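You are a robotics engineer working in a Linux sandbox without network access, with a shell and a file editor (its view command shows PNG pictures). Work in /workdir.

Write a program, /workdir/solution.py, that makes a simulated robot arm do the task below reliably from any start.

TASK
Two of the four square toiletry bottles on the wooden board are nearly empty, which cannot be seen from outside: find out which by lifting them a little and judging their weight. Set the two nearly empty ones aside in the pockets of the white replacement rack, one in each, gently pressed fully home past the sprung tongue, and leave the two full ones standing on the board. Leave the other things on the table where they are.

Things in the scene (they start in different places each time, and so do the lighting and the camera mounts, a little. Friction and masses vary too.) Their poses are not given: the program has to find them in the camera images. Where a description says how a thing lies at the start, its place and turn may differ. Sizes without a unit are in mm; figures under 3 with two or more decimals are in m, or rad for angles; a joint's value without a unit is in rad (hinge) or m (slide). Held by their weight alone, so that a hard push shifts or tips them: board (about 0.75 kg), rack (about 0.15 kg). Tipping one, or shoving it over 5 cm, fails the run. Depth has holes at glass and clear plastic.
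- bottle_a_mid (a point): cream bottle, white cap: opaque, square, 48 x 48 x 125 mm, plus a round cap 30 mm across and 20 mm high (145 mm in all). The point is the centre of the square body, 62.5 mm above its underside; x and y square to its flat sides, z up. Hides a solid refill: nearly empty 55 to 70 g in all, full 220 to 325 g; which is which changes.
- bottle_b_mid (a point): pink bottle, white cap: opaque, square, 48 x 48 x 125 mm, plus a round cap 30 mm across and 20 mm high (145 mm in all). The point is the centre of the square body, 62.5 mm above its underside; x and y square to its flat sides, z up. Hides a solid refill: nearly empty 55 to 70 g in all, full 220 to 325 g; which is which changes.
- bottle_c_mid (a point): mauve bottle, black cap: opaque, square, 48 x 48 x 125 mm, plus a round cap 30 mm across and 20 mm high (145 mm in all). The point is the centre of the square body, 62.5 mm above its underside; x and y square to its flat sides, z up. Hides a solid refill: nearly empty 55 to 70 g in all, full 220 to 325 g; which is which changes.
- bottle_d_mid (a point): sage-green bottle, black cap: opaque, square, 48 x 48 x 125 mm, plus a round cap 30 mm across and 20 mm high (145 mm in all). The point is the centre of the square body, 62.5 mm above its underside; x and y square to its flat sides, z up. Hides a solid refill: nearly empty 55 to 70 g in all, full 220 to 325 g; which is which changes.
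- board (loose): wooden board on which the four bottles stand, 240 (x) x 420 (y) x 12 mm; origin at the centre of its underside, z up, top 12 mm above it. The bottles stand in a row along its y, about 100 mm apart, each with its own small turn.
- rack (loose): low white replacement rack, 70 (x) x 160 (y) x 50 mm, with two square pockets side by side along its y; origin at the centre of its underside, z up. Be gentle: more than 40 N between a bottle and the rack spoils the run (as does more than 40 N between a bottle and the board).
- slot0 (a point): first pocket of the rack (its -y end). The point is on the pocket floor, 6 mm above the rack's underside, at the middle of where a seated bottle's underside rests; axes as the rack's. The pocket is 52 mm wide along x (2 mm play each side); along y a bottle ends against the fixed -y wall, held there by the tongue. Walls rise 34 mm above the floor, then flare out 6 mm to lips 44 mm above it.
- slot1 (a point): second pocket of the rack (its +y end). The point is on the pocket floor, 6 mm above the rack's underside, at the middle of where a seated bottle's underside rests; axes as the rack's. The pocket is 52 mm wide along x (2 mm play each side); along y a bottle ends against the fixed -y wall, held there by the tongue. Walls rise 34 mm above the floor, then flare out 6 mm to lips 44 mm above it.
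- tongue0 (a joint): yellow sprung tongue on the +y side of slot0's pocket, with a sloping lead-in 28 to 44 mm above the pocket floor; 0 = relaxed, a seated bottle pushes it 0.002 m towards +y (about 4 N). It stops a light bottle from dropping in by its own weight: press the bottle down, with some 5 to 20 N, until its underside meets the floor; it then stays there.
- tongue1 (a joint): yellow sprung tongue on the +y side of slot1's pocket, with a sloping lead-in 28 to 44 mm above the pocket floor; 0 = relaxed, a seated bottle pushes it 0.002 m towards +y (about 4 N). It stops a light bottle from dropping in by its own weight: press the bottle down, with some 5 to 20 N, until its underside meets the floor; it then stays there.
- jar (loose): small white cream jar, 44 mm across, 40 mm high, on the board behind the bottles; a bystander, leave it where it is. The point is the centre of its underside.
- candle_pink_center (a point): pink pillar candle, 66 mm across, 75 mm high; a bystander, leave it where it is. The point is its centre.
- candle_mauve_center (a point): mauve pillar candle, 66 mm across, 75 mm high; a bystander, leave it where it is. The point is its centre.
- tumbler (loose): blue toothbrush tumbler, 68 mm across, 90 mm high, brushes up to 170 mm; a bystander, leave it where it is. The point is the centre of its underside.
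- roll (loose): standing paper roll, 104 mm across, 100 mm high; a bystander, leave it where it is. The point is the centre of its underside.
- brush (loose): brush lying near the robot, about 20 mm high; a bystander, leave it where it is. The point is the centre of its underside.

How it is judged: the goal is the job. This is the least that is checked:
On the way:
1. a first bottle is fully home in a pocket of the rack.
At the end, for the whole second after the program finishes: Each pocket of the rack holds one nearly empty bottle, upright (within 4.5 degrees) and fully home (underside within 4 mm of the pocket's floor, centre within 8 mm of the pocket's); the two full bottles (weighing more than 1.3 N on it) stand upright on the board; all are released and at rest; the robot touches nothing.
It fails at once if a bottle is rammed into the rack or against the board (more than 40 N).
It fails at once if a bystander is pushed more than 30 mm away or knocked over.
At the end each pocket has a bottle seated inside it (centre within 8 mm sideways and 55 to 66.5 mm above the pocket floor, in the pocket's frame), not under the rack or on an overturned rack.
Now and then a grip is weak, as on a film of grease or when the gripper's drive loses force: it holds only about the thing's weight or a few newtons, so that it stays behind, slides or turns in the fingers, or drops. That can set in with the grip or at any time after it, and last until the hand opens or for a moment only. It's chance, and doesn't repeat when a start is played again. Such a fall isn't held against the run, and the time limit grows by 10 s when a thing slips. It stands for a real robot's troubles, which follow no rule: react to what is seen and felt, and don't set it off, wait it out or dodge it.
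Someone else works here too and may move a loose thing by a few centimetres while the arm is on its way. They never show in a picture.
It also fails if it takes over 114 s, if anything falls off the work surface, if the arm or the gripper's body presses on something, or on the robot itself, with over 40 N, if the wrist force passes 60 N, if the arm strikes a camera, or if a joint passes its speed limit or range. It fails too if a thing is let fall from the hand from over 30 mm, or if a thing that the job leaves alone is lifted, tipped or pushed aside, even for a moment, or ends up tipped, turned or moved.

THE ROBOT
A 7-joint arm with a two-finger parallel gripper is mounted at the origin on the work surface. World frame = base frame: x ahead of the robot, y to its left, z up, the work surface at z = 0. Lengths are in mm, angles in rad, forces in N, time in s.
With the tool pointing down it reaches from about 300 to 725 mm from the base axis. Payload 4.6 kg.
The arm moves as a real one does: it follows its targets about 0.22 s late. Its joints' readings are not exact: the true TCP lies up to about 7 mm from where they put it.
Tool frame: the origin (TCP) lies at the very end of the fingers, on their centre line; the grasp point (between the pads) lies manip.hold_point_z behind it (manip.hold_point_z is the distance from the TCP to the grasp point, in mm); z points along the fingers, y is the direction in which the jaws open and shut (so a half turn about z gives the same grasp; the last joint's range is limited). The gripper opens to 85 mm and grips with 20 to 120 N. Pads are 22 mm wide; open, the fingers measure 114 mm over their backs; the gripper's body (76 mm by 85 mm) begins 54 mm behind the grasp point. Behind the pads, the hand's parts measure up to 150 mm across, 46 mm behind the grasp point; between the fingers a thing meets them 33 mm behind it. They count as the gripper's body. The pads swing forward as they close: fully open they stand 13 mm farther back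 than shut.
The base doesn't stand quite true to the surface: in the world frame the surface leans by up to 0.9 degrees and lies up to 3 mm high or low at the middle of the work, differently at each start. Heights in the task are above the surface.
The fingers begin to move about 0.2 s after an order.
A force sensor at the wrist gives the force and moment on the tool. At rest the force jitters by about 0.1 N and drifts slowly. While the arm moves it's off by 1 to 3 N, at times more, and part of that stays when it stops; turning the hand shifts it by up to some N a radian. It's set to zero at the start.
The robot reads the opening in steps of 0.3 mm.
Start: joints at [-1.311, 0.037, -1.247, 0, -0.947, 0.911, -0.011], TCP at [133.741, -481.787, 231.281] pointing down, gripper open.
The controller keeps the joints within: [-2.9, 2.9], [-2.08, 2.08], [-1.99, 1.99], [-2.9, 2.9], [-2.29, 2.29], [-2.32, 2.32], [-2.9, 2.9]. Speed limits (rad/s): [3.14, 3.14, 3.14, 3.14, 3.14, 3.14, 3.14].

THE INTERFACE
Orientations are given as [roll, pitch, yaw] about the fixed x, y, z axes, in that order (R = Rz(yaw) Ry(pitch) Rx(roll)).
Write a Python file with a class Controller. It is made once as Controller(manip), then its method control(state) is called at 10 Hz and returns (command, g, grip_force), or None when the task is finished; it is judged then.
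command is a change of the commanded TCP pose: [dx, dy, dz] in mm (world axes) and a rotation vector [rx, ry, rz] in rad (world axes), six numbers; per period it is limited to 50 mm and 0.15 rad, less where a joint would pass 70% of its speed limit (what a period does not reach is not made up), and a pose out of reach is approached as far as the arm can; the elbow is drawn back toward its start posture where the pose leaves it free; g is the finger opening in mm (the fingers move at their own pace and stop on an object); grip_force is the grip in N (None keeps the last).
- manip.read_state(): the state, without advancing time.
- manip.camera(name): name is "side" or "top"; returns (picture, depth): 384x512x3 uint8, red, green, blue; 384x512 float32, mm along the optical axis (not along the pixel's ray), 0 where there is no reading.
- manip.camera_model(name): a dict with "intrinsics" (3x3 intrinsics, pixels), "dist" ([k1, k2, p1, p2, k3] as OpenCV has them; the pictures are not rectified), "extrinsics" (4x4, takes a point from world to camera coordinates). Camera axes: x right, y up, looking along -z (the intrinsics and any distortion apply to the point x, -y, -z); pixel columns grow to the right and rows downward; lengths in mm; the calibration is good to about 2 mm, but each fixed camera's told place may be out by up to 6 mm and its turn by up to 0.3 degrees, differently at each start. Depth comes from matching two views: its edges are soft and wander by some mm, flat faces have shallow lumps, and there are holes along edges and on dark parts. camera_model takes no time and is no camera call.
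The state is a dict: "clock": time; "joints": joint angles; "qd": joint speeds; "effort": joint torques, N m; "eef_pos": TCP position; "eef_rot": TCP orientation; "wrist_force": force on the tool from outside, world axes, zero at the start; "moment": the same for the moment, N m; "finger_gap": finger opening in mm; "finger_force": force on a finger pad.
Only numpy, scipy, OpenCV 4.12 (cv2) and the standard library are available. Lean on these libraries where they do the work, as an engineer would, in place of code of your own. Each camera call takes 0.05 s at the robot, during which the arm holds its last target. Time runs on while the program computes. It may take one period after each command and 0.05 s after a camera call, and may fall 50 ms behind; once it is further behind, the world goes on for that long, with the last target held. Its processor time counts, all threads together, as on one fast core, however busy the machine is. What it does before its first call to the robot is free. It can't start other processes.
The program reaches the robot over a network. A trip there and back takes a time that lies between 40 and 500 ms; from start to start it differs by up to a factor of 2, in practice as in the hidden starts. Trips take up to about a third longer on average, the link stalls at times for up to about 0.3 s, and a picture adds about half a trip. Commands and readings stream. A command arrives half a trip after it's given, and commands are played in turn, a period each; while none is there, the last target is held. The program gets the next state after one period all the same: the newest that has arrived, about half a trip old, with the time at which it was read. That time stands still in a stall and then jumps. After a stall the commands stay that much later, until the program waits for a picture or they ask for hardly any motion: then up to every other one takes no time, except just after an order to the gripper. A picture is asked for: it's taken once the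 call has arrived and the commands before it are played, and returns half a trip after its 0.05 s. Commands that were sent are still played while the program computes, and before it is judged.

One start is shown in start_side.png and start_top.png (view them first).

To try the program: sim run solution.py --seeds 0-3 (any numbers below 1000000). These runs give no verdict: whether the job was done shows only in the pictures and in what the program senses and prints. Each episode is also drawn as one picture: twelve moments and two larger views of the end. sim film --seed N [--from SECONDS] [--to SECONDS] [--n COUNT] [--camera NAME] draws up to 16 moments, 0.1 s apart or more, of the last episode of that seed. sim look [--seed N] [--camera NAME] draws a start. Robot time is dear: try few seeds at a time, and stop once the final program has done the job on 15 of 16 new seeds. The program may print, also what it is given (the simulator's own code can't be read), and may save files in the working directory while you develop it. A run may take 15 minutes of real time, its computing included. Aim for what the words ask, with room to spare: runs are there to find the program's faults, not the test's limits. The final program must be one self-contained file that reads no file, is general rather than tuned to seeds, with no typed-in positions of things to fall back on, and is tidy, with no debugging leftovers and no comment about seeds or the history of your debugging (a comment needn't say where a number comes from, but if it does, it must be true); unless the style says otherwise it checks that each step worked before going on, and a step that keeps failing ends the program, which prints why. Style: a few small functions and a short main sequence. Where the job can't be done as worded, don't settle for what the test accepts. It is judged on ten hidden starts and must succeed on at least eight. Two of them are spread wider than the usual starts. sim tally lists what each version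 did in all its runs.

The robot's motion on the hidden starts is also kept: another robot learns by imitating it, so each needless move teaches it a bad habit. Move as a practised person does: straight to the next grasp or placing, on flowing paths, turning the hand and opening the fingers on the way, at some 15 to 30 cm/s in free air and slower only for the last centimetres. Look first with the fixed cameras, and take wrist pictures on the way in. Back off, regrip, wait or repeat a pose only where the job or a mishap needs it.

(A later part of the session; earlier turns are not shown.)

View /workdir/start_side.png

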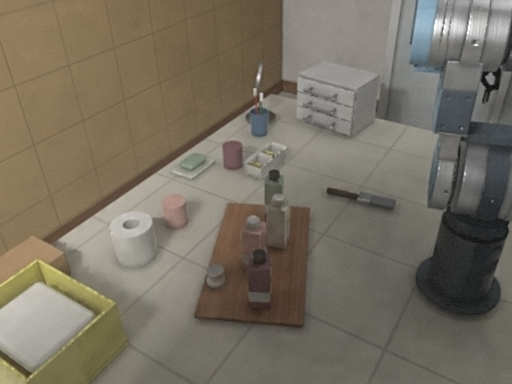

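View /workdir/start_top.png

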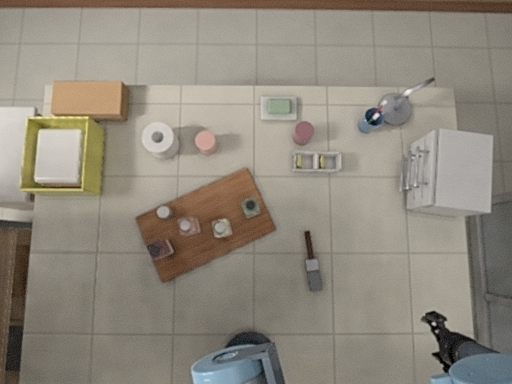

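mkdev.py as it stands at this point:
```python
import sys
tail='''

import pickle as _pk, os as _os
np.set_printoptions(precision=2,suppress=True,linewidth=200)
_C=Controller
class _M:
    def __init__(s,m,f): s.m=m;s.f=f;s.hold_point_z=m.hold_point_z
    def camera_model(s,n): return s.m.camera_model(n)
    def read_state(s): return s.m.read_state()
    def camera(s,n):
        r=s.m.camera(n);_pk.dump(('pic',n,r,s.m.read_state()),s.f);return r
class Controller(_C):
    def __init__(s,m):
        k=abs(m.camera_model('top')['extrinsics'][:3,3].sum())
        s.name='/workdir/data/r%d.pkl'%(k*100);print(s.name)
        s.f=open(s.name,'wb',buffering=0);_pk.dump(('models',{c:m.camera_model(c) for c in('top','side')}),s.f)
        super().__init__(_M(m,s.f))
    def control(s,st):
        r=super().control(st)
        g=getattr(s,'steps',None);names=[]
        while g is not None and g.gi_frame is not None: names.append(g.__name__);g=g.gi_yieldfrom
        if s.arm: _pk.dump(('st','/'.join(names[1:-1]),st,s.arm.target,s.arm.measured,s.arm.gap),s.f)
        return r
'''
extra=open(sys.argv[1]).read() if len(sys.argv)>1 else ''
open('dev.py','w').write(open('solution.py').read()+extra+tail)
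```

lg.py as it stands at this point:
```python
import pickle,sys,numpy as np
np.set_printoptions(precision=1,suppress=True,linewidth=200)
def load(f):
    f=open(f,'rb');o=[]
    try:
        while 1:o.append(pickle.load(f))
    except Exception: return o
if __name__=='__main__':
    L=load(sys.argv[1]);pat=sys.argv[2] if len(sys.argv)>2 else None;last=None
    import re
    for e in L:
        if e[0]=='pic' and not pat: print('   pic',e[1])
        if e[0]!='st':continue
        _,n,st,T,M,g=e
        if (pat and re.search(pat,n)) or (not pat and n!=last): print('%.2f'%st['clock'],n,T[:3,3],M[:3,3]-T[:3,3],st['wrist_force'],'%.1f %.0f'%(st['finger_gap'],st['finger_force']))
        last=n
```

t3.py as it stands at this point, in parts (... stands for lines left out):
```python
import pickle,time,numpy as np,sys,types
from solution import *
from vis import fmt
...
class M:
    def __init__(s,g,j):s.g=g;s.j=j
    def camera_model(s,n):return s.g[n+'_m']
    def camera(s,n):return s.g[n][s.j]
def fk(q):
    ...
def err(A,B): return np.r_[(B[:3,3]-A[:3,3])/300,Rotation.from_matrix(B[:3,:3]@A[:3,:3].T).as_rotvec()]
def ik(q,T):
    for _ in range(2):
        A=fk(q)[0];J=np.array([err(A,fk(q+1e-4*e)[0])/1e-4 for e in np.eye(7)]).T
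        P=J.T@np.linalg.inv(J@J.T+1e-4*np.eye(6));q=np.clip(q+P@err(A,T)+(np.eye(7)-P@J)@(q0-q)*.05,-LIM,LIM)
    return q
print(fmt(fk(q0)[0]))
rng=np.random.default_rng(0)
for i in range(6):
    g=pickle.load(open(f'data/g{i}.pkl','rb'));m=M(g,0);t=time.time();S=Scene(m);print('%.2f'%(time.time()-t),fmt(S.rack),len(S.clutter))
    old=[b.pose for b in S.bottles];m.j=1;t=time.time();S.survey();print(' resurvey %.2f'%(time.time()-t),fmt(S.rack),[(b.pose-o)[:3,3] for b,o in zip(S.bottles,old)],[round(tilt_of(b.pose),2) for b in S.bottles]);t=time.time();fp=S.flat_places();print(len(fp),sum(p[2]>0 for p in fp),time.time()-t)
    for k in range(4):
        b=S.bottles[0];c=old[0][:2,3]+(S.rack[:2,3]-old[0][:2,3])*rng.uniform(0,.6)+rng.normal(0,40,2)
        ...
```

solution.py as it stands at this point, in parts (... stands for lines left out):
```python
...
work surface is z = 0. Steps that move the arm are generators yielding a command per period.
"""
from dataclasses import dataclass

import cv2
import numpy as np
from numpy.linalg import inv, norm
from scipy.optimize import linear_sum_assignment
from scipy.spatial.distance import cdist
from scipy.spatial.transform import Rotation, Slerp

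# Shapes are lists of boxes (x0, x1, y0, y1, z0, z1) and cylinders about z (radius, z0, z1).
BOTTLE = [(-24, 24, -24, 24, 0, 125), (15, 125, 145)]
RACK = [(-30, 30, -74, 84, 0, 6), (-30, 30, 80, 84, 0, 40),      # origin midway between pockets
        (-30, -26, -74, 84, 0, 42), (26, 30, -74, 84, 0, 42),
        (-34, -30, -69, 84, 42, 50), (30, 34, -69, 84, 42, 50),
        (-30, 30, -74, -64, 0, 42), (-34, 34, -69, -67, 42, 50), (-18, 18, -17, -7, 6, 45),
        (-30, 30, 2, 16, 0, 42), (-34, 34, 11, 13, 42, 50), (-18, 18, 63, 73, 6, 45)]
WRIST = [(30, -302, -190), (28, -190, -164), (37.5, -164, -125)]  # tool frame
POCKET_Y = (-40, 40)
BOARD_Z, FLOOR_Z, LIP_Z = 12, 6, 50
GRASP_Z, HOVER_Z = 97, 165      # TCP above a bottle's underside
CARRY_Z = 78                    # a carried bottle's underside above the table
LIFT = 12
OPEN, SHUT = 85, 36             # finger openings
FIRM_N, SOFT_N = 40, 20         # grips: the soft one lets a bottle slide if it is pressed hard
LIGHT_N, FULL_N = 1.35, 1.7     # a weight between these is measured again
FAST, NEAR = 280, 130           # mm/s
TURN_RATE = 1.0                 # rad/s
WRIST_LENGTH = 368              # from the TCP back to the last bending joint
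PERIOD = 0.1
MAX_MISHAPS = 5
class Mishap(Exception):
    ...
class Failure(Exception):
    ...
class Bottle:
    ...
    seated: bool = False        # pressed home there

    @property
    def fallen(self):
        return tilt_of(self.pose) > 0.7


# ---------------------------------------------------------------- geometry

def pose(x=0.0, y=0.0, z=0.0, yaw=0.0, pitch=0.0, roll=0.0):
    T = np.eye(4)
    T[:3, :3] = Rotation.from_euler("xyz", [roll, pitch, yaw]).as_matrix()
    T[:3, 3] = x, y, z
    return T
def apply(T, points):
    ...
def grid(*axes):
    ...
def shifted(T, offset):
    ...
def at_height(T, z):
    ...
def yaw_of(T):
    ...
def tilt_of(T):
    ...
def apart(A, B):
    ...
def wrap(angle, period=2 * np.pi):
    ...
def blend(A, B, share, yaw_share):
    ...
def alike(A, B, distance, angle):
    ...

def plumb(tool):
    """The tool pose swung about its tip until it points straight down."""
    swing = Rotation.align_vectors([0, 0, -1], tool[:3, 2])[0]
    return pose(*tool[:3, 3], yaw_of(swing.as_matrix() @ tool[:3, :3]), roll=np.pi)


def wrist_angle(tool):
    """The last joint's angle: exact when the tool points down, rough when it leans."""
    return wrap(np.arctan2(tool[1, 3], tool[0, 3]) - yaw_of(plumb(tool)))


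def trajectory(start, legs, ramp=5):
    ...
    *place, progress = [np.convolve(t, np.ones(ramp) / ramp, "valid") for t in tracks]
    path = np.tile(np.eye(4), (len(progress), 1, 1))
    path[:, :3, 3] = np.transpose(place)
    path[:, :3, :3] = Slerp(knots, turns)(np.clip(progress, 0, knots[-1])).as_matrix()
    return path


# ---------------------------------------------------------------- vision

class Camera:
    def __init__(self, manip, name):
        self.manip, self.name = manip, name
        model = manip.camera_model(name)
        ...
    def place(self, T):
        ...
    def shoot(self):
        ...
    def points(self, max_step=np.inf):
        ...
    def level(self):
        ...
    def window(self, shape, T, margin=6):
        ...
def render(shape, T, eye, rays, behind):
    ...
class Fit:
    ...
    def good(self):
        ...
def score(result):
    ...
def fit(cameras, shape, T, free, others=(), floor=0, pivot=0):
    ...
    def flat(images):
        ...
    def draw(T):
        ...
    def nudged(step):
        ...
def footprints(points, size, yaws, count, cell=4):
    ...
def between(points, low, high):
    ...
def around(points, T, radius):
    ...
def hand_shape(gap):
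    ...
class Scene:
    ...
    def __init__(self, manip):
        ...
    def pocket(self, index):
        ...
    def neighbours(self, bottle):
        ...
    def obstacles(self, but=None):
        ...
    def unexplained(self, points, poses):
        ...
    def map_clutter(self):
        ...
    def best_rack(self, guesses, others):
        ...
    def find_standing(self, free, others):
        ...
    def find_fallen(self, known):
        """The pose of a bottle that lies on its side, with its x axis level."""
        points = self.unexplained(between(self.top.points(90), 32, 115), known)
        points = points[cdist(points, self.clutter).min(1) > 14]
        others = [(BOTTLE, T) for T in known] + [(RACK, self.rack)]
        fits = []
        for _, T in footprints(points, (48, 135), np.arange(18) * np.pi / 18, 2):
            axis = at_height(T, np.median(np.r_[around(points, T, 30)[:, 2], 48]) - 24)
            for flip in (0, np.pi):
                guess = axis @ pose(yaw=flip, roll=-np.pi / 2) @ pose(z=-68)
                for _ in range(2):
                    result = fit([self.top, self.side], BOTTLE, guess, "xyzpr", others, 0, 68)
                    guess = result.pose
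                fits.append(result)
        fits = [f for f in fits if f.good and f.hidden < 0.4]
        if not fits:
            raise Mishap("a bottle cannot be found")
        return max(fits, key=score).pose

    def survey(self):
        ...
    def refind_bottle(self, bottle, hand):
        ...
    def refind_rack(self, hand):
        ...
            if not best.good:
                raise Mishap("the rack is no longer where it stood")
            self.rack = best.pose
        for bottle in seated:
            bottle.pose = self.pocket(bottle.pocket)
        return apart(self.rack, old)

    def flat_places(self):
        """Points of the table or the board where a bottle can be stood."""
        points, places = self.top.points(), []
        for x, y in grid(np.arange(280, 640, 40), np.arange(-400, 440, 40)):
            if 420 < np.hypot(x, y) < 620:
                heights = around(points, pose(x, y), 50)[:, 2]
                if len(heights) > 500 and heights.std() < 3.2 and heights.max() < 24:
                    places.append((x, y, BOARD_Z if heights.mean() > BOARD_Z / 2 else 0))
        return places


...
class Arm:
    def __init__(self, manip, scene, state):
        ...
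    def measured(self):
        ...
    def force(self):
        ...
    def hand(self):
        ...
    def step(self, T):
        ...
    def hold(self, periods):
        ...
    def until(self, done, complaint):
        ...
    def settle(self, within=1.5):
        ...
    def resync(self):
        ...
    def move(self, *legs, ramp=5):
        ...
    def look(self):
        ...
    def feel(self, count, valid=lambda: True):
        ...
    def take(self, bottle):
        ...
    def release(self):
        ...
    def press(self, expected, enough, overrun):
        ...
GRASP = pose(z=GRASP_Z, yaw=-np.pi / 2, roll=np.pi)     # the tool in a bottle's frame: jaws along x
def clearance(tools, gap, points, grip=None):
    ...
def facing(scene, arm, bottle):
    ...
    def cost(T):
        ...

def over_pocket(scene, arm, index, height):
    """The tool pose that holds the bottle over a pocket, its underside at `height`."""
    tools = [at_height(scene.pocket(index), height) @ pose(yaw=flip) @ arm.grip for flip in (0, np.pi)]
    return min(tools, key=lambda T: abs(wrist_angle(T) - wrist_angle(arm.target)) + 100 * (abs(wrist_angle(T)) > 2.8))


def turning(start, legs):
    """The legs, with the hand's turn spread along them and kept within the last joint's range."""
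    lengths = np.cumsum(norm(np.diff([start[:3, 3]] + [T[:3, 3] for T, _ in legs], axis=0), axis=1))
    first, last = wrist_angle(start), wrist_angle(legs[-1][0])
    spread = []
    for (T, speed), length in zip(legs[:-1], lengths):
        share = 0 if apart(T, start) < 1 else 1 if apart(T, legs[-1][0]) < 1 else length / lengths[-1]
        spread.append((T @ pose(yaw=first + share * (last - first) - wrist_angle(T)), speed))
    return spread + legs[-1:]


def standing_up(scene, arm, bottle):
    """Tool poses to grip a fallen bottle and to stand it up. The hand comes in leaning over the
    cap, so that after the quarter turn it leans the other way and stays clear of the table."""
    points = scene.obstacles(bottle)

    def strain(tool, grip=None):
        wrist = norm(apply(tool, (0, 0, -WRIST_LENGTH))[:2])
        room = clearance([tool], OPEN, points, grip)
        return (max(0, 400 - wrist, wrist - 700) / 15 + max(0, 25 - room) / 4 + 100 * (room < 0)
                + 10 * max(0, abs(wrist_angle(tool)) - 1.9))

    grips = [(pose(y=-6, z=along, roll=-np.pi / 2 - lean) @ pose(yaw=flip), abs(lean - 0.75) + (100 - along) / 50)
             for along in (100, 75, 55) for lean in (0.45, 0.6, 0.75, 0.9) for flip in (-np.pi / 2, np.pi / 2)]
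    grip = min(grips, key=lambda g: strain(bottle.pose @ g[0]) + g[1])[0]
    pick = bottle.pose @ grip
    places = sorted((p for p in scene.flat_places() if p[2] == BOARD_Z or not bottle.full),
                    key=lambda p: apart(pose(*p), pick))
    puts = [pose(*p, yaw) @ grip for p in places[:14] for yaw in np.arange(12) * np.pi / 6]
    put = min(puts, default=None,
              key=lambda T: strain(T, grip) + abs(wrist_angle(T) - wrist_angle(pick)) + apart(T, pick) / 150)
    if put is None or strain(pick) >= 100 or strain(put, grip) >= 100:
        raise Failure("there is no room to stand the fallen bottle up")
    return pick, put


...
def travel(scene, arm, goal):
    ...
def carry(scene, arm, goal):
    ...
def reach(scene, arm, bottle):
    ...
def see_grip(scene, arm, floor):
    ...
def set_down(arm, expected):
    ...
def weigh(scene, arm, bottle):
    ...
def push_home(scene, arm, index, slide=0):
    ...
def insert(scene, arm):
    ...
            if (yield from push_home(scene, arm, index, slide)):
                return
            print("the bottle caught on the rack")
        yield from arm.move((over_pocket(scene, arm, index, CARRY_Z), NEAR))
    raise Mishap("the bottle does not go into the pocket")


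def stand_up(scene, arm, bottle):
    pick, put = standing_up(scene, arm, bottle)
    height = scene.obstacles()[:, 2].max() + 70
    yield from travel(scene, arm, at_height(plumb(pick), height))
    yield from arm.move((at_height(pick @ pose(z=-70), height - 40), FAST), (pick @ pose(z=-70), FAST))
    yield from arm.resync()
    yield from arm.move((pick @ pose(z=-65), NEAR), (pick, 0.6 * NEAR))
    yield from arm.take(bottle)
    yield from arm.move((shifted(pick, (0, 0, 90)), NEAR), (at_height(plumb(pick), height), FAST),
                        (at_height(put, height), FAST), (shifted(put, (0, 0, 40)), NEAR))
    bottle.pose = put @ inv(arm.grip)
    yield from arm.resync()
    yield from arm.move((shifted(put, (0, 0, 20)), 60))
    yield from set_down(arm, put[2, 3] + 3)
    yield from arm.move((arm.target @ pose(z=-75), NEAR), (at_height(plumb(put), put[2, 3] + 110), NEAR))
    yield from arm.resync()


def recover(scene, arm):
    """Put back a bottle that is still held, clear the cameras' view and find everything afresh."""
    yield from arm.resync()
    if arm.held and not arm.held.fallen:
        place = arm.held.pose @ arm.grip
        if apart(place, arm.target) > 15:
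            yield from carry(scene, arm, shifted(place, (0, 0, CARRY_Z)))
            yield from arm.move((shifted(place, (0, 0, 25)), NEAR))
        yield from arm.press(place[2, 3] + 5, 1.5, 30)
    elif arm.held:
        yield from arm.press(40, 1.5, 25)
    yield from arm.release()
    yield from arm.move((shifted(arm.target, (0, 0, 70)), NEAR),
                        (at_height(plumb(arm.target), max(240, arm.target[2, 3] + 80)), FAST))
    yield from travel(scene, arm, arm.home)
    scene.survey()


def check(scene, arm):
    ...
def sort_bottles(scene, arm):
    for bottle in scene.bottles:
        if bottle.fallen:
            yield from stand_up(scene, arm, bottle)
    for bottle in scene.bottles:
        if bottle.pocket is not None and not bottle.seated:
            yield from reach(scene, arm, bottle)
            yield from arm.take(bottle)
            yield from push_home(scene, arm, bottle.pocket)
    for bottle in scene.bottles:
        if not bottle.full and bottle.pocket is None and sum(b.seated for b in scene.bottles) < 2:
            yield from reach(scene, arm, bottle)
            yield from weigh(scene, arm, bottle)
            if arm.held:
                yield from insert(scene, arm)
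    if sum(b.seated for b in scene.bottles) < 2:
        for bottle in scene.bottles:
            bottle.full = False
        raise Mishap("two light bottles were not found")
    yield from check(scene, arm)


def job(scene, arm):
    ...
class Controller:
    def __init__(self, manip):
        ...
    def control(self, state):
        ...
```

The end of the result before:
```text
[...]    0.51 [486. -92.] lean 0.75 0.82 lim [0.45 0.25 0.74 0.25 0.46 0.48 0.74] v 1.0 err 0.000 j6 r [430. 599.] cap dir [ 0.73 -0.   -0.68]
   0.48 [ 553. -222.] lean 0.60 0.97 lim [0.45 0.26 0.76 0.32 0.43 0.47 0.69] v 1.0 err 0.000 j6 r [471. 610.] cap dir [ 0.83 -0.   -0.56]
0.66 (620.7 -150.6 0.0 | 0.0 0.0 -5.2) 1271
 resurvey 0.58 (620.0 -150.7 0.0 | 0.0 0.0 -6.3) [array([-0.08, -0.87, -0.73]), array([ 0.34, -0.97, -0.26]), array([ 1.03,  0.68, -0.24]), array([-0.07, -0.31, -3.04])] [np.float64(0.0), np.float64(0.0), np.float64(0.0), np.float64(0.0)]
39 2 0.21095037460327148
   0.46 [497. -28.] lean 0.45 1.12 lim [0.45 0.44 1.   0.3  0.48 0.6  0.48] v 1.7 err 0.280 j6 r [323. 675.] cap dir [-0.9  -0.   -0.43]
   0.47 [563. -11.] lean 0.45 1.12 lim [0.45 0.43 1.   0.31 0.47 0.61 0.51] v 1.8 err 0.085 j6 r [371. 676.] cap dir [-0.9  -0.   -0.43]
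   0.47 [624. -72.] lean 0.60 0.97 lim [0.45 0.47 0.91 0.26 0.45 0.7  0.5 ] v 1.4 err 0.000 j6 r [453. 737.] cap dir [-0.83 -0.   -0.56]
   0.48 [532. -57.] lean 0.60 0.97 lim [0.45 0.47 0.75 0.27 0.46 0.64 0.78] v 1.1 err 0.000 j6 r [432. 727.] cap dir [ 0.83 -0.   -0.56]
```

```bash
cd /workdir; python3 - <<'E'
s=open('solution.py').read()
def rep(a,b):
    global s
    assert s.count(a)==1,a
    s=s.replace(a,b)
def cut(a,b,new):
    global s
    i=s.index(a);j=s.index(b,i);s=s[:i]+new+s[j:]
cut('    def flat_places','# ------------','''    def flat_places(self, radius, near):
        """Free, level spots of the table or the board at a comfortable reach, nearest first."""
        points = self.top.points()
        spots = grid(np.arange(250, 620, 25), np.arange(-400, 440, 25))
        spots = spots[abs(norm(spots, axis=1) - 520) < 100]
        spots = spots[np.argsort(norm(spots - near[:2, 3], axis=1))]
        patches = (points[i, 2] for i in cKDTree(points[:, :2]).query_ball_point(spots, radius))
        return [(*spot, BOARD_Z if z.mean() > BOARD_Z / 2 else 0) for spot, z in zip(spots, patches)
                if len(z) > radius ** 2 / 5 and z.std() < 3.2 and z.max() < 24]


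''')
rep('from scipy.spatial.distance','from scipy.spatial import cKDTree\nfrom scipy.spatial.distance')
cut('def standing_up','# ------------','''def strain(tool, points, grip=None):
    """How awkward a pose is for the arm: 0 is easy, 100 and more is impossible."""
    wrist = norm(apply(tool, (0, 0, -WRIST_LENGTH))[:2])
    stretch = max(0, 450 - wrist, wrist - 690) / 15 if tool[2, 2] > -0.95 else 0
    room = clearance([tool], OPEN, points, grip)
    return stretch + max(0, 25 - room) / 8 + 100 * (room < 0) + 10 * max(0, abs(wrist_angle(tool)) - 1.9)


def side_grip(T, lean, points):
    """The easiest grip (strain, tool in the bottle's frame) on a bottle lying at T, with the hand
    leaning over the cap by `lean`."""
    options = [(pose(y=-8 * np.sin(lean), z=along, roll=-np.pi / 2 - lean) @ pose(yaw=flip), (100 - along) / 50)
               for along in (100, 75, 55) for flip in (-np.pi / 2, np.pi / 2)]
    return min(((strain(T @ grip, points) + extra, grip) for grip, extra in options), key=lambda o: o[0])


def righting(scene, bottle):
    """Tool poses (pick, put) for the next move with a fallen bottle.

    Gripped with the hand leaning 45 degrees, it can be stood up with the hand leaning the other
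    way. Where the arm cannot lean like that, the bottle is first laid down where it can."""
    points = scene.obstacles(bottle)
    cost, grip = side_grip(bottle.pose, np.pi / 4, points)
    if cost < 3:
        places = [p for p in scene.flat_places(45, bottle.pose) if p[2] == BOARD_Z or not bottle.full]
        goals = [(pose(*p, k * np.pi / 6), 0) for p in places[:60:4] for k in range(12)]
    else:
        cost, grip = side_grip(bottle.pose, 0, points)
        lying = [pose(x, y, z + 24, np.arctan2(y, x) + flip, roll=-np.pi / 2) @ pose(z=-68)
                 for x, y, z in scene.flat_places(75, bottle.pose)[:36:3] for flip in (0, np.pi)]
        goals = [(T, 3 * side_grip(T, np.pi / 4, points)[0]) for T in lying]
    pick = bottle.pose @ grip
    costs = [extra + strain(T @ grip, points, grip) + apart(T, pick) / 150
             + abs(wrist_angle(T @ grip) - wrist_angle(pick)) for T, extra in goals]
    if max(cost, min(costs, default=100)) >= 100:
        raise Failure("there is no room to stand the fallen bottle up")
    return pick, goals[np.argmin(costs)][0] @ grip


''')
cut('def stand_up','def recover','''def move_fallen(scene, arm, bottle, pick, put):
    points, approach = scene.obstacles(bottle), pick @ pose(z=-60)
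    yield from travel(scene, arm, at_height(plumb(approach), 190))
    yield from arm.move((at_height(approach, 120), FAST), (approach, NEAR))
    yield from arm.resync()
    yield from arm.move((approach, NEAR), (pick, 0.6 * NEAR))
    yield from arm.take(bottle)
    for height in (165, 215, 290):
        legs = turning(plumb(pick), [(at_height(plumb(T), height), FAST) for T in (pick, shifted(pick, (put - pick)[:3, 3] / 2), put)])
        legs = [(shifted(pick, (0, 0, 70)), NEAR), *legs[:2], (at_height(put, height), FAST), (shifted(put, (0, 0, 25)), NEAR)]
        if clearance(trajectory(pick, legs)[8:-8], 48, points, arm.grip) > 10:
            break
    yield from arm.move(*legs)
    bottle.pose = put @ inv(arm.grip)
    yield from arm.resync()
    yield from arm.move((shifted(put, (0, 0, 15)), 60), ramp=3)
    yield from set_down(arm, put[2, 3])
    away = arm.target @ pose(z=-70)
    yield from arm.move((away, NEAR), (at_height(plumb(away), away[2, 3] + 50), NEAR))


''')
rep('''        if bottle.fallen:
            yield from stand_up(scene, arm, bottle)
''','''        for _ in range(2):
            if bottle.fallen:
                yield from move_fallen(scene, arm, bottle, *righting(scene, bottle))
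        if bottle.fallen:
            raise Mishap("a bottle is still on its side")
''')
open('solution.py','w').write(s)

s=open('t3.py').read()
cut("    old=[b","\0" if 0 else "        b=S.bottles[0]","    old=[b.pose for b in S.bottles];fp=S.flat_places(45,S.rack);print(len(fp),sum(p[2]>0 for p in fp),len(S.flat_places(75,S.rack)))\n    for k in range(5):\n")
s=s[:s.index("        try: pick")]+'''        if clearance([b.pose@pose(z=z) for z in(0,70,140)],0,S.obstacles(b))<0: continue
        q=q0;cur=fk(q0)[0]
        for ph in range(2):
            if not b.fallen:break
            t=time.time()
            try: pick,put=righting(S,b)
            except Failure as e: print('   ',e);break
            t=time.time()-t;h=165;ap=pick@pose(z=-60);aw=put@pose(z=-70)
            legs = turning(plumb(pick), [(at_height(plumb(T), h), FAST) for T in (pick, shifted(pick, (put - pick)[:3, 3] / 2), put)])
            path=trajectory(cur,[(at_height(plumb(ap),190),280),(at_height(ap,120),280),(ap,130),(pick,80),(shifted(pick,(0,0,70)),130),*legs[:2],(at_height(put,h),280),(put,130),(aw,130),(at_height(plumb(aw),aw[2,3]+50),130)])
            Q=[q]
            for T in path:Q.append(ik(Q[-1],T))
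            q=Q[-1];cur=path[-1];Q=np.array(Q);E=max(norm(err(fk(q)[0],T)) for q,T in zip(Q[1:],path))
            b.pose=put@inv(inv(b.pose)@pick)
            print('   ',ph,'%.2f'%t,c.round(),put[:3,3].round(),'lean %.2f %.2f'%(np.pi-tilt_of(pick),np.pi-tilt_of(put)),'lim',(abs(Q)/LIM).max(0),'v %.1f'%(abs(np.diff(Q,axis=0)).max()*10),'err %.3f'%E,len(path),b.fallen)
'''
open('t3.py','w').write(s)
E
OMP_NUM_THREADS=1 python3 t3.py
```

```text
(128.4 -483.1 231.2 | -180.0 0.0 -74.5)
0.96 (623.9 -204.1 0.0 | 0.0 0.0 8.7) 1193
124 6 77
    0 0.25 [ 542. -148.] [ 481. -238.   24.] lean 0.00 0.00 lim [0.45 0.12 0.74 0.   0.45 0.39 0.55] v 0.9 err 0.000 81 True
    1 0.24 [ 542. -148.] [ 478. -295.  100.] lean 0.79 0.79 lim [0.39 0.3  0.66 0.24 0.38 0.47 0.72] v 1.0 err 0.000 67 False
    0 0.25 [538. -83.] [ 497. -105.  100.] lean 0.79 0.79 lim [0.45 0.44 0.83 0.25 0.46 0.62 0.69] v 1.0 err 0.000 88 False
0.87 (509.1 -190.4 0.0 | 0.0 0.0 -4.9) 1198
82 4 38
    0 0.23 [492.  15.] [300. 444.  24.] lean 0.00 0.00 lim [0.45 0.14 0.78 0.   0.48 0.39 0.53] v 0.8 err 0.000 89 True
    1 0.23 [492.  15.] [320. 403. 100.] lean 0.79 0.79 lim [0.54 0.29 0.76 0.24 0.39 0.48 0.72] v 1.2 err 0.000 92 False
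    0 0.26 [474.  -8.] [597. -80.  55.] lean 0.79 0.79 lim [0.45 0.44 0.79 0.27 0.49 0.67 0.67] v 1.2 err 0.000 91 False
0.84 (592.5 -248.6 0.0 | 0.0 0.0 0.1) 955
199 5 141
    0 0.23 [728.  57.] [500. -32.  24.] lean 0.00 0.00 lim [0.45 0.49 0.8  0.   0.45 0.63 0.52] v 1.1 err 0.000 91 True
    1 0.24 [728.  57.] [500. -19. 100.] lean 0.79 0.79 lim [0.24 0.26 0.72 0.23 0.41 0.45 0.74] v 1.0 err 0.000 65 False
0.85 (450.4 -309.4 0.0 | 0.0 0.0 9.0) 1178
135 1 82
0.86 (523.4 -308.0 0.0 | 0.0 0.0 -8.9) 1257
119 7 87
    0 0.25 [ 539. -173.] [ 358. -290.   24.] lean 0.00 0.00 lim [0.45 0.17 0.86 0.   0.44 0.39 0.53] v 1.3 err 0.000 76 True
    1 0.25 [ 539. -173.] [ 328. -320.  100.] lean 0.79 0.79 lim [1. 1. 1. 1. 1. 1. 1.] v 58.0 err 3.924 96 False
0.87 (620.7 -150.6 0.0 | 0.0 0.0 -5.2) 1271
115 9 61
```

```bash
cd /workdir; sed -i 's/if clearance(\[b.pose@pose(z=z) for z in(0,70,140)\],0,S.obstacles(b))<0: continue/if cdist(apply(b.pose,grid(0,0,(20,70,120)))[:,:2],S.obstacles(b)[:,:2]).min()<30: continue/; s/len(path),b.fallen)/len(path),b.fallen,"%.1f %.1f"%(wrist_angle(pick),wrist_angle(put)),Q[np.argmax((abs(Q)>LIM-.01).any(1))] if E>.01 else "",np.argmax((abs(Q)>LIM-.01).any(1)))/; s/range(5)/range(7)/' t3.py; OMP_NUM_THREADS=1 python3 t3.py
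```

```text
(128.4 -483.1 231.2 | -180.0 0.0 -74.5)
0.87 (623.9 -204.1 0.0 | 0.0 0.0 8.7) 1193
124 6 77
    0 0.22 [525. -44.] [ 500. -119.   75.] lean 0.79 0.79 lim [0.45 0.4  0.8  0.25 0.45 0.57 0.72] v 1.0 err 0.000 87 False 1.2 1.3  0
    0 0.23 [561. -40.] [ 492. -156.   24.] lean 0.00 0.00 lim [0.45 0.11 0.77 0.   0.47 0.39 0.56] v 1.3 err 0.000 82 True 0.1 -1.6  0
    1 0.22 [561. -40.] [ 500. -144.  100.] lean 0.79 0.79 lim [1. 1. 1. 1. 1. 1. 1.] v 58.0 err 5.637 97 False 1.5 1.3 [-0.34  0.09 -1.34 -0.   -0.9   0.81 -2.9 ] 15
    0 0.23 [471. -82.] [ 500. -119.  100.] lean 0.79 0.79 lim [0.45 0.36 0.79 0.25 0.45 0.55 0.7 ] v 1.0 err 0.000 82 False 1.2 1.3  0
    0 0.23 [538. -83.] [ 497. -105.  100.] lean 0.79 0.79 lim [0.45 0.44 0.83 0.25 0.46 0.62 0.69] v 1.0 err 0.000 88 False -1.2 -1.3  0
    0 0.26 [530. -16.] [ 492. -156.   24.] lean 0.00 0.00 lim [0.45 0.14 0.79 0.   0.48 0.39 0.56] v 1.3 err 0.000 87 True 0.7 -1.6  0
    1 0.24 [530. -16.] [ 500. -144.  100.] lean 0.79 0.79 lim [1. 1. 1. 1. 1. 1. 1.] v 58.0 err 4.350 97 False 1.5 1.3 [-0.34  0.09 -1.34 -0.   -0.9   0.81 -2.9 ] 15
    0 0.23 [532. -96.] [ 453. -112.   24.] lean 0.00 0.00 lim [0.45 0.11 0.85 0.   0.46 0.39 0.53] v 0.8 err 0.000 75 True -1.5 -1.5  0
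    1 0.25 [532. -96.] [ 475. -119.  100.] lean 0.79 0.79 lim [1. 1. 1. 1. 1. 1. 1.] v 58.0 err 4.243 96 False 1.5 1.3 [-0.32 -0.07 -1.48 -0.   -0.97  0.75 -2.9 ] 15
0.75 (509.1 -190.4 0.0 | 0.0 0.0 -4.9) 1198
82 4 38
    0 0.20 [492.  15.] [300. 444.  24.] lean 0.00 0.00 lim [0.45 0.14 0.78 0.   0.48 0.39 0.53] v 0.8 err 0.000 89 True -0.4 -1.5  0
    1 0.20 [492.  15.] [320. 403. 100.] lean 0.79 0.79 lim [0.54 0.29 0.76 0.24 0.39 0.48 0.72] v 1.2 err 0.000 92 False -1.5 1.4  0
    0 0.20 [474.  -8.] [597. -80.  55.] lean 0.79 0.79 lim [0.45 0.44 0.79 0.27 0.49 0.67 0.67] v 1.2 err 0.000 91 False -0.8 -1.2  0
    0 0.20 [542.   4.] [300. 444.  24.] lean 0.00 0.00 lim [0.45 0.15 0.76 0.   0.47 0.39 0.53] v 0.7 err 0.000 89 True -0.6 -1.5  0
    1 0.25 [542.   4.] [320. 403. 100.] lean 0.79 0.79 lim [0.54 0.29 0.76 0.24 0.39 0.48 0.72] v 1.2 err 0.000 92 False -1.5 1.4  0
    0 0.22 [521.  27.] [ 353. -373.   24.] lean 0.00 0.00 lim [0.45 0.13 0.78 0.   0.48 0.39 0.53] v 0.8 err 0.000 92 True 0.0 1.5  0
    1 0.26 [521.  27.] [ 328. -370.  100.] lean 0.79 0.79 lim [0.49 0.28 0.86 0.25 0.42 0.46 0.7 ] v 1.0 err 0.000 67 False 1.5 1.2  0
0.88 (592.5 -248.6 0.0 | 0.0 0.0 0.1) 955
199 5 141
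    0 0.23 [612.  53.] [477.  62.  24.] lean 0.00 0.00 lim [0.45 0.23 0.83 0.   0.47 0.42 0.53] v 1.1 err 0.000 76 True 1.2 1.5  0
    1 0.21 [612.  53.] [475.  69. 100.] lean 0.79 0.79 lim [0.3  0.23 0.78 0.24 0.44 0.45 0.73] v 1.1 err 0.000 95 False -1.5 -1.4  0
    0 0.21 [573.  -7.] [503. -20. 100.] lean 0.79 0.79 lim [0.45 0.37 0.89 0.28 0.46 0.63 0.68] v 1.2 err 0.000 87 False -1.1 -1.1  0
    there is no room to stand the fallen bottle up
    0 0.22 [627. -54.] [502.   7.  24.] lean 0.00 0.00 lim [0.45 0.2  0.8  0.   0.45 0.4  0.56] v 1.1 err 0.000 83 True 0.1 1.6  0
    1 0.23 [627. -54.] [475.  19. 100.] lean 0.79 0.79 lim [0.23 0.25 0.74 0.23 0.44 0.46 0.75] v 1.0 err 0.000 95 False -1.5 -1.5  0
0.92 (450.4 -309.4 0.0 | 0.0 0.0 9.0) 1178
135 1 82
    0 0.25 [559. -88.] [478. -18.  24.] lean 0.00 0.00 lim [0.45 0.1  0.83 0.   0.46 0.39 0.56] v 1.1 err 0.000 80 True 0.0 1.6  0
    1 0.25 [559. -88.] [475.  -6. 100.] lean 0.79 0.79 lim [0.24 0.23 0.75 0.22 0.44 0.45 0.75] v 1.0 err 0.000 95 False -1.5 -1.6  0
    0 0.24 [ 582. -167.] [ 553. -195.  100.] lean 0.79 0.79 lim [0.45 0.38 0.91 0.29 0.43 0.6  0.65] v 1.4 err 0.000 86 False -0.9 -1.4  0
    0 0.24 [ 494. -202.] [ 583. -119.   24.] lean 0.00 0.00 lim [0.45 0.19 0.7  0.   0.43 0.39 0.53] v 0.9 err 0.000 76 True -0.3 -1.5  0
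    1 0.23 [ 494. -202.] [ 575. -106.  100.] lean 0.79 0.79 lim [0.24 0.41 0.57 0.23 0.38 0.55 0.73] v 1.0 err 0.000 67 False -1.5 -1.8  0
    0 0.24 [ 565. -136.] [ 550. -106.  100.] lean 0.79 0.79 lim [0.45 0.36 0.84 0.27 0.46 0.56 0.69] v 1.1 err 0.000 86 False 1.2 1.4  0
    0 0.24 [506. -84.] [448.  57.  24.] lean 0.00 0.00 lim [0.45 0.11 0.87 0.   0.47 0.39 0.57] v 1.4 err 0.000 78 True 0.0 1.6  0
    1 0.26 [506. -84.] [450.  69. 100.] lean 0.79 0.79 lim [0.28 0.2  0.82 0.23 0.46 0.44 0.74] v 1.0 err 0.000 95 False -1.5 -1.4  0
    0 0.23 [ 557. -114.] [550. -69.  55.] lean 0.79 0.79 lim [0.45 0.48 0.7  0.24 0.44 0.65 0.72] v 1.1 err 0.000 89 False 1.2 1.4  0
0.94 (523.4 -308.0 0.0 | 0.0 0.0 -8.9) 1257
119 7 87
    0 0.32 [ 563. -162.] [ 378. -295.   55.] lean 0.79 0.79 lim [0.45 0.3  0.81 0.24 0.43 0.42 0.75] v 1.0 err 0.000 89 False 1.7 1.4  0
0.90 (620.7 -150.6 0.0 | 0.0 0.0 -5.2) 1271
115 9 61
    0 0.25 [506.  49.] [572.  80. 112.] lean 0.79 0.79 lim [0.45 0.39 0.78 0.26 0.47 0.57 0.65] v 1.0 err 0.000 85 False 1.2 1.2  0
    there is no room to stand the fallen bottle up
    0 0.15 [551.  -4.] [477. -62.  24.] lean 0.00 0.00 lim [0.45 0.11 0.83 0.   0.47 0.39 0.55] v 1.0 err 0.000 87 True -0.2 1.6  0
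    1 0.23 [551.  -4.] [475. -69. 100.] lean 0.79 0.79 lim [0.3  0.24 0.8  0.24 0.42 0.44 0.73] v 1.1 err 0.000 68 False 1.5 1.4  0
    0 0.17 [517. -34.] [ 467. -156.   24.] lean 0.00 0.00 lim [0.45 0.12 0.81 0.   0.47 0.39 0.56] v 1.3 err 0.000 73 True -0.7 -1.6  0
    1 0.14 [517. -34.] [ 450. -144.  100.] lean 0.79 0.79 lim [0.75 1.   1.   1.   1.   1.   1.  ] v 22.5 err 2.777 97 False 1.5 1.3 [-0.36  0.01 -1.41 -0.   -0.94  0.78 -2.9 ] 15
    0 0.15 [477.  -3.] [483. -94.  24.] lean 0.00 0.00 lim [0.45 0.16 0.83 0.   0.5  0.39 0.52] v 0.8 err 0.000 78 True -1.4 -1.5  0
    1 0.17 [477.  -3.] [ 447. -105.  100.] lean 0.79 0.79 lim [0.36 0.24 0.88 0.24 0.45 0.45 0.72] v 1.1 err 0.000 67 False -1.5 -1.3  0
    0 0.19 [549. -50.] [ 447. -113.   24.] lean 0.00 0.00 lim [0.45 0.11 0.86 0.   0.46 0.39 0.55] v 1.2 err 0.000 74 True -0.7 -1.6  0
    1 0.21 [549. -50.] [450. -81. 100.] lean 0.79 0.79 lim [0.28 0.22 0.77 0.21 0.45 0.46 0.79] v 1.1 err 0.000 69 False -1.5 -1.7  0
```

```bash
cd /workdir; python3 - <<'E'
s=open('solution.py').read()
def rep(a,b):
    global s
    assert s.count(a)==1,a
    s=s.replace(a,b)
def cut(a,b,new):
    global s
    i=s.index(a);j=s.index(b,i);s=s[:i]+new+s[j:]
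cut('def turning','def strain','''def turning(start, legs):
    """The legs, halved, with the hand's turn spread over their level travel and made the way
    round that keeps the last joint in range."""
    goal, halves = legs[-1][0], []
    for before, (T, speed) in zip([start] + [T for T, _ in legs], legs):
        halves += [(shifted(T, (before - T)[:3, 3] / 2), speed), (T, speed)]
    lengths = np.cumsum([apart(A, B) for A, (B, _) in zip([start] + [T for T, _ in halves], halves)]) + 1e-6
    turn = bearing(goal) - bearing(start) - wrist_angle(goal) + wrist_angle(start)
    return [(T @ pose(yaw=yaw_of(plumb(T)) - yaw_of(plumb(start)) - turn * length / lengths[-1]), speed)
            for (T, speed), length in zip(halves, lengths)]


''')
rep('''def wrist_angle(tool):''','''def bearing(T):
    return np.arctan2(T[1, 3], T[0, 3])


def wrist_angle(tool):''')
rep("wrap(np.arctan2(tool[1, 3], tool[0, 3]) - yaw_of","wrap(bearing(tool) - yaw_of")
cut('        legs = turning(plumb(pick)','        if clearance(traj','''        level = turning(plumb(pick), [(at_height(plumb(T), height), FAST) for T in (pick, put)])
        legs = [(shifted(pick, (0, 0, 70)), NEAR), *level[1:3],
                (at_height(put, height), FAST), (shifted(put, (0, 0, 25)), NEAR)]
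''')
rep("def side_grip(T, lean, points):","def side_grip(T, lean, points, tool):")
rep('''leaning over the cap by `lean`."""''','''leaning over the cap by `lean`, for a hand that comes from the pose `tool`."""''')
rep('''    return min(((strain(T @ grip, points) + extra, grip) for grip, extra in options), key=lambda o: o[0])''',
'''    return min(((strain(T @ grip, points) + extra + abs(wrist_angle(T @ grip) - wrist_angle(tool)) / 4, grip)
                for grip, extra in options), key=lambda option: option[0])''')
rep("def righting(scene, bottle):","def righting(scene, bottle, tool):")
rep("side_grip(bottle.pose, np.pi / 4, points)","side_grip(bottle.pose, np.pi / 4, points, tool)")
rep("side_grip(bottle.pose, 0, points)","side_grip(bottle.pose, 0, points, tool)")
rep("side_grip(T, np.pi / 4, points)[0]","side_grip(T, np.pi / 4, points, T @ grip)[0]")
rep("if cost < 3:","if cost < 4:")
rep("*righting(scene, bottle))","*righting(scene, bottle, arm.target))")
rep("np.arctan2(y, x) + flip","bearing(pose(x, y)) + flip")
open('solution.py','w').write(s)
s=open('t3.py').read()
rep("righting(S,b)","righting(S,b,cur)");rep("(pick, shifted(pick, (put - pick)[:3, 3] / 2), put)","(pick,put)");rep("*legs[:2]","*legs[1:3]")
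rep("[(at_height(plumb(ap),190),280),","[*turning(cur,[(at_height(plumb(ap),190),280)]),")
open('t3.py','w').write(s)
E
OMP_NUM_THREADS=1 python3 t3.py | grep -c 'err 0.000'; OMP_NUM_THREADS=1 python3 t3.py | grep -v 'err 0.000'
cat > x_drop.py <<'E'

_insert=insert;_n=[0]
def insert(scene, arm):
    _n[0]+=1
    if _n[0]>1: return (yield from _insert(scene,arm))
    rng=np.random.default_rng(int(abs(scene.rack[0,3])*10))
    mid=shifted(scene.rack,(-60,60,0))
    p=[p for p in scene.flat_places(85,mid) if p[2]==0][0]
    B=pose(*p,yaw=rng.uniform(-.6,.6)+(rng.random()<.5)*1.2)
    yield from carry(scene,arm,shifted(B,(0,0,78))@GRASP)
    s=rng.choice([-1,1])
    T=shifted(B@pose(y=-s*-50,z=26,roll=s*.6),(0,0,0))@GRASP
    yield from arm.move((shifted(T,(0,0,30)),100),(T,50));yield from arm.hold(5)
    yield from arm.release();yield from arm.hold(5)
    raise Mishap('TEST drop')
E
python3 mkdev.py x_drop.py; sim run dev.py --seeds 2-4
```

```text
39
(128.4 -483.1 231.2 | -180.0 0.0 -74.5)
1.03 (623.9 -204.1 0.0 | 0.0 0.0 8.7) 1193
124 6 77
0.81 (509.1 -190.4 0.0 | 0.0 0.0 -4.9) 1198
82 4 38
0.55 (592.5 -248.6 0.0 | 0.0 0.0 0.1) 955
199 5 141
    there is no room to stand the fallen bottle up
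0.85 (450.4 -309.4 0.0 | 0.0 0.0 9.0) 1178
135 1 82
0.83 (523.4 -308.0 0.0 | 0.0 0.0 -8.9) 1257
119 7 87
0.91 (620.7 -150.6 0.0 | 0.0 0.0 -5.2) 1271
115 9 61
    there is no room to stand the fallen bottle up
seed 2: ran (82.13 s, 5.0 s of it while the program computed)
  peaks (forces smoothed over 0.04 s; joint_speed as a share of its limit): {'wrist_N': 54.18, 'joint_speed': 0.47}; upsets: ['rack was moved 19 mm at 11.4 s']
  printed:
    /workdir/data/r166773.pkl
    weight 0.66 N, slide -1 mm
    At 14 s: TEST drop.
    At 26 s: the hand ran into something.
    At 40 s: the hand ran into something.
    At 53 s: the hand ran into something.
    At 67 s: the hand ran into something.
    At 81 s: the hand ran into something.
    Stopped: too many steps went wrong.
seed 3: ran (83.58 s, 4.49 s of it while the program computed)
  peaks (forces smoothed over 0.04 s; joint_speed as a share of its limit): {'wrist_N': 31.78, 'joint_speed': 0.56}; upsets: ['rack was moved 25 mm at 2.3 s']
  printed:
    /workdir/data/r173490.pkl
    weight 0.92 N, slide -0 mm
    At 14 s: TEST drop.
    At 26 s: the hand ran into something.
    At 42 s: the hand ran into something.
    At 55 s: the hand ran into something.
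    At 68 s: the hand ran into something.
    At 82 s: the hand ran into something.
    Stopped: too many steps went wrong.
seed 4: stopped at 24.10 s: the force at the wrist passed 60 N (24.1 s, 1.47 s of it while the program computed)
  peaks (forces smoothed over 0.04 s; joint_speed as a share of its limit): {'wrist_N': 63.08, 'joint_speed': 0.34}
  printed:
    /workdir/data/r174127.pkl
    weight 0.78 N, slide -2 mm
    At 13 s: TEST drop.
seed 2 drawn, picture: /workdir/pics/film_17_2.png
seed 3 drawn, picture: /workdir/pics/film_17_3.png
seed 4 drawn, picture: /workdir/pics/film_17_4.png
3 run
```

View /workdir/pics/film_17_4.png

```bash
cd /workdir; python3 lg.py data/r174127.pkl | tail -18; python3 lg.py data/r174127.pkl move_fallen | tail -22;  python3 lg.py data/r173490.pkl | sed -n 18,40p
```

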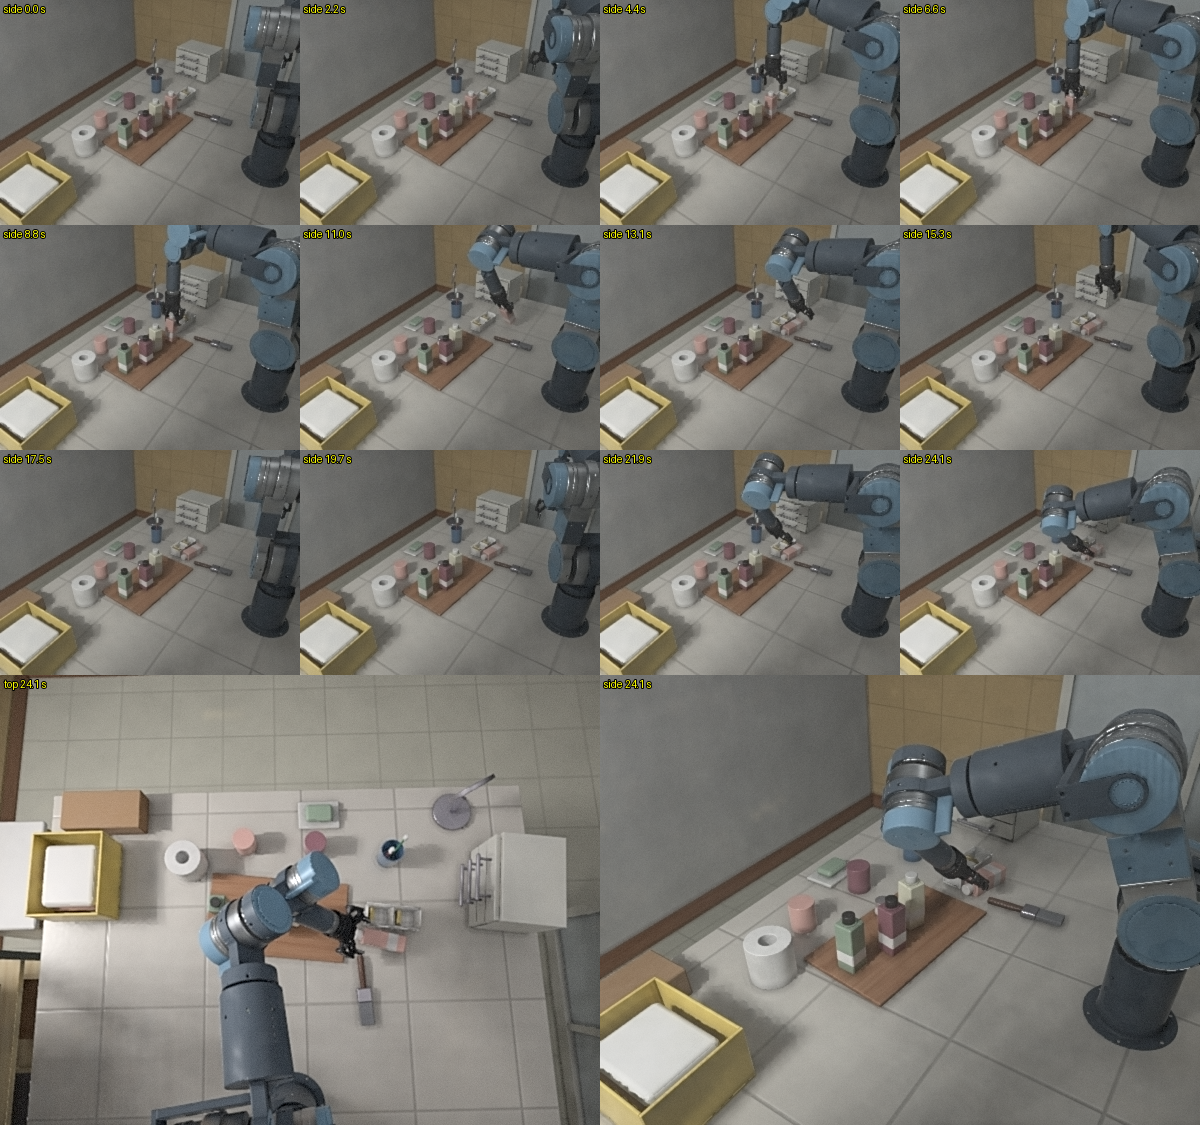

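```text
7.39 sort_bottles/weigh/feel/hold [ 505.3 -112.6  121. ] [ 0.1 -0.2 -0.7] [-0.1  0.7 -0.8] 48.1 41
   pic side
7.79 sort_bottles/insert/carry/move [ 504.  -114.9  123.9] [ 1.3  2.1 -2.7] [-0.   1.  -0.6] 48.1 41
9.78 sort_bottles/insert/move [ 400.  -299.8  173.7] [30.7 51.   2.4] [-0.3  0.3  0.6] 48.1 41
11.47 sort_bottles/insert/hold [ 401.4 -295.4  106.1] [-0.1 -0.3  8.3] [ 0.3  2.4 -0.6] 48.1 41
11.97 sort_bottles/insert/release [ 401.4 -295.4  106.1] [ 0.  -0.2  0.5] [ 0.3  2.  -0.5] 48.1 41
12.07 sort_bottles/insert/release/until/hold [ 401.4 -295.4  106.1] [ 0.  -0.2  0.3] [-0.1  2.  -0.2] 48.1 41
12.47 sort_bottles/insert/hold [ 401.4 -295.4  106.1] [ 0.1 -0.2  0.3] [0.  2.1 0.6] 56.3 0
12.97 recover/resync/hold [ 401.4 -295.4  106.1] [ 0.1 -0.2  0.2] [0.1 1.9 0.4] 84.9 0
13.57 recover/release [ 401.5 -295.6  106.2] [0. 0. 0.] [0.1 2.1 0.3] 84.9 0
13.68 recover/move [ 401.5 -295.6  108.8] [-0.  -0.  -2.6] [-0.1  2.1  0.4] 84.9 0
15.28 recover/travel/move [ 396.9 -298.8  239.8] [  2.6   4.7 -23.1] [-0.2  0.3  1. ] 84.9 0
   pic top
   pic side
16.88 sort_bottles/move_fallen/travel/move [ 136.  -478.6  226.6] [48.3 32.2  3.3] [-0.6  1.1  0.2] 84.9 0
20.63 sort_bottles/move_fallen/move [ 477.  -199.4  188.2] [-52.5 -44.    7.4] [-0.7  1.1  0.3] 84.9 0
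22.23 sort_bottles/move_fallen/resync/hold [ 477.  -199.4   71. ] [ 0.2 -0.  26.8] [ 0.7  2.8 -0.5] 84.9 0
22.83 sort_bottles/move_fallen/move [ 476.7 -200.4   70.4] [0.3 1.  1.2] [-0.2  2.   0.3] 84.9 0
21.83 sort_bottles/move_fallen/move [ 477.  -199.4   82.8] [-1.7 -1.  54. ] [-0.9  2.6 -0. ] 84.9 0
21.93 sort_bottles/move_fallen/move [ 477.  -199.4   76.3] [-1.2 -1.3 51.3] [-0.5  2.4  1.5] 84.9 0
22.03 sort_bottles/move_fallen/move [ 477.  -199.4   72.4] [-0.1 -1.5 45.8] [0.8 3.6 0.1] 84.9 0
22.13 sort_bottles/move_fallen/move [ 477.  -199.4   71. ] [ 0.1 -0.7 36.8] [-0.5  2.7  0.1] 84.9 0
22.23 sort_bottles/move_fallen/resync/hold [ 477.  -199.4   71. ] [ 0.2 -0.  26.8] [ 0.7  2.8 -0.5] 84.9 0
22.33 sort_bottles/move_fallen/resync/hold [ 477.  -199.4   71. ] [ 0.   0.1 16.6] [ 0.4  1.9 -0.4] 84.9 0
22.43 sort_bottles/move_fallen/resync/hold [ 477.  -199.4   71. ] [-0. -0. 10.] [ 0.2  2.3 -0.1] 84.9 0
22.53 sort_bottles/move_fallen/resync/hold [ 477.  -199.4   71. ] [-0.  -0.1  4.7] [ 0.3  2.5 -0.2] 84.9 0
22.62 sort_bottles/move_fallen/resync/hold [ 477.  -199.4   71. ] [-0.  -0.1  2.2] [-0.1  2.3  0.5] 84.9 0
22.73 sort_bottles/move_fallen/resync/hold [ 477.  -199.4   71. ] [-0.  -0.1  1. ] [-0.1  2.   0.5] 84.9 0
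22.83 sort_bottles/move_fallen/move [ 476.7 -200.4   70.4] [0.3 1.  1.2] [-0.2  2.   0.3] 84.9 0
22.93 sort_bottles/move_fallen/move [ 476.2 -202.5   68.1] [0.9 3.1 3.2] [-0.2  2.1  0.1] 84.9 0
23.03 sort_bottles/move_fallen/move [ 475.3 -205.6   64.7] [1.8 6.3 6.5] [0.  2.2 0.3] 84.9 0
23.13 sort_bottles/move_fallen/move [ 474.2 -209.8   60.2] [ 3.  10.5 10.9] [-0.1  2.2  0.5] 84.9 0
23.23 sort_bottles/move_fallen/move [ 472.8 -215.    54.5] [ 4.6 15.6 16.2] [-0.   2.3  0.6] 84.9 0
23.33 sort_bottles/move_fallen/move [ 471.3 -220.2   49. ] [ 5.7 20.2 20.8] [0.2 2.3 0.3] 84.9 0
23.43 sort_bottles/move_fallen/move [ 469.9 -225.5   43.4] [ 6.1 23.5 24.5] [-0.2  2.4  0.4] 84.9 0
23.53 sort_bottles/move_fallen/move [ 468.6 -230.5   38.1] [ 6.6 25.6 26.7] [-0.4  2.5  0.2] 84.9 0
23.63 sort_bottles/move_fallen/move [ 467.5 -234.4   33.9] [ 6.8 25.8 26.9] [ 0.   2.2 -0.1] 84.9 0
23.73 sort_bottles/move_fallen/move [ 466.8 -237.3   30.9] [ 6.5 24.5 25.6] [0.4 2.  0.7] 84.9 0
23.83 sort_bottles/move_fallen/move [ 466.3 -239.1   29. ] [ 5.6 21.  21.8] [0.4 2.1 1. ] 84.9 0
23.93 sort_bottles/move_fallen/move [ 466.1 -239.9   28.1] [ 4.5 16.7 17.3] [0.5 1.8 0.6] 84.9 0
13.34 sort_bottles/insert/release/until/hold [ 320.3 -299.6  106.1] [ 0.1  0.4 -0.1] [-1.1  0.1 -0.9] 47.3 43
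13.84 sort_bottles/insert/hold [ 320.3 -299.6  106.1] [ 0.1  0.5 -0.2] [-1.   0.2 -0.5] 67.6 0
14.34 recover/resync/hold [ 320.3 -299.6  106.1] [ 0.1  0.5 -0.2] [-0.9  0.3 -0.5] 84.9 0
14.94 recover/release [ 320.3 -299.   105.8] [0. 0. 0.] [-1.   0.2 -0.5] 84.9 0
15.04 recover/move [ 320.3 -299.   108.4] [ 0.  -0.  -2.6] [-1.1  0.  -0.1] 84.9 0
16.64 recover/travel/move [ 317.3 -302.1  239.9] [ -0.1   4.7 -24. ] [-1.6  0.   0.5] 84.9 0
   pic top
   pic side
18.32 sort_bottles/move_fallen/travel/move [ 139.6 -478.5  235.1] [28.8 27.2  1.4] [0.4 0.8 0.9] 84.9 0
21.65 sort_bottles/move_fallen/move [ 255.1 -286.8  184.4] [-25.3 -43.6  16. ] [-0.8  0.3 -0.1] 84.9 0
22.66 sort_bottles/move_fallen/resync/hold [ 255.1 -286.8   83.6] [ 0.1 -0.3 30.3] [-0.6  0.4  0.4] 84.9 0
23.26 sort_bottles/move_fallen/move [ 255.2 -287.    82.4] [ 0.1 -0.1  1.6] [-1.   0.3  0. ] 84.9 0
24.46 sort_bottles/move_fallen/take/settle/until/hold [ 253.4 -285.3   23.7] [ 0.4 -0.4 18.3] [-1.2  0.2  0.2] 84.9 0
24.85 sort_bottles/move_fallen/take/feel/hold [ 253.4 -285.3   23.7] [-0.2  0.   1.5] [-0.9  0.2 -0.2] 84.9 0
25.35 sort_bottles/move_fallen/take/until/hold [ 253.4 -285.3   23.7] [-0.2  0.1 -0.3] [-0.9  0.3 -0.1] 80.6 0
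25.56 sort_bottles/move_fallen/move [ 253.4 -285.3   26.3] [-0.1  0.1 -3. ] [-1.  -0.3  0.5] 51.0 0
25.76 recover/resync/hold [ 253.3 -285.2   26.5] [-0.  0. -3.] [-6.6  5.7 31.1] 47.8 36
26.36 recover/press [ 253.2 -285.    25.2] [0.  0.  0.4] [-0.9  0.3 -1. ] 47.5 41
31.35 recover/release [ 253.2 -285.    15.7] [-0.  -0.   0.8] [-1.   0.5 -0. ] 48.1 1
31.46 recover/release/until/hold [ 253.2 -285.    15.7] [-0.  -0.   0.5] [-0.7  0.6  0.2] 48.1 1
31.96 recover/move [ 253.2 -285.    18.3] [ 0.  -0.  -2.6] [-0.7  0.1 -0.1] 68.1 0
33.46 recover/travel/move [ 251.3 -288.3  239.9] [  2.6   2.3 -70. ] [-0.4 -0.5  0.2] 84.9 0
   pic top
```

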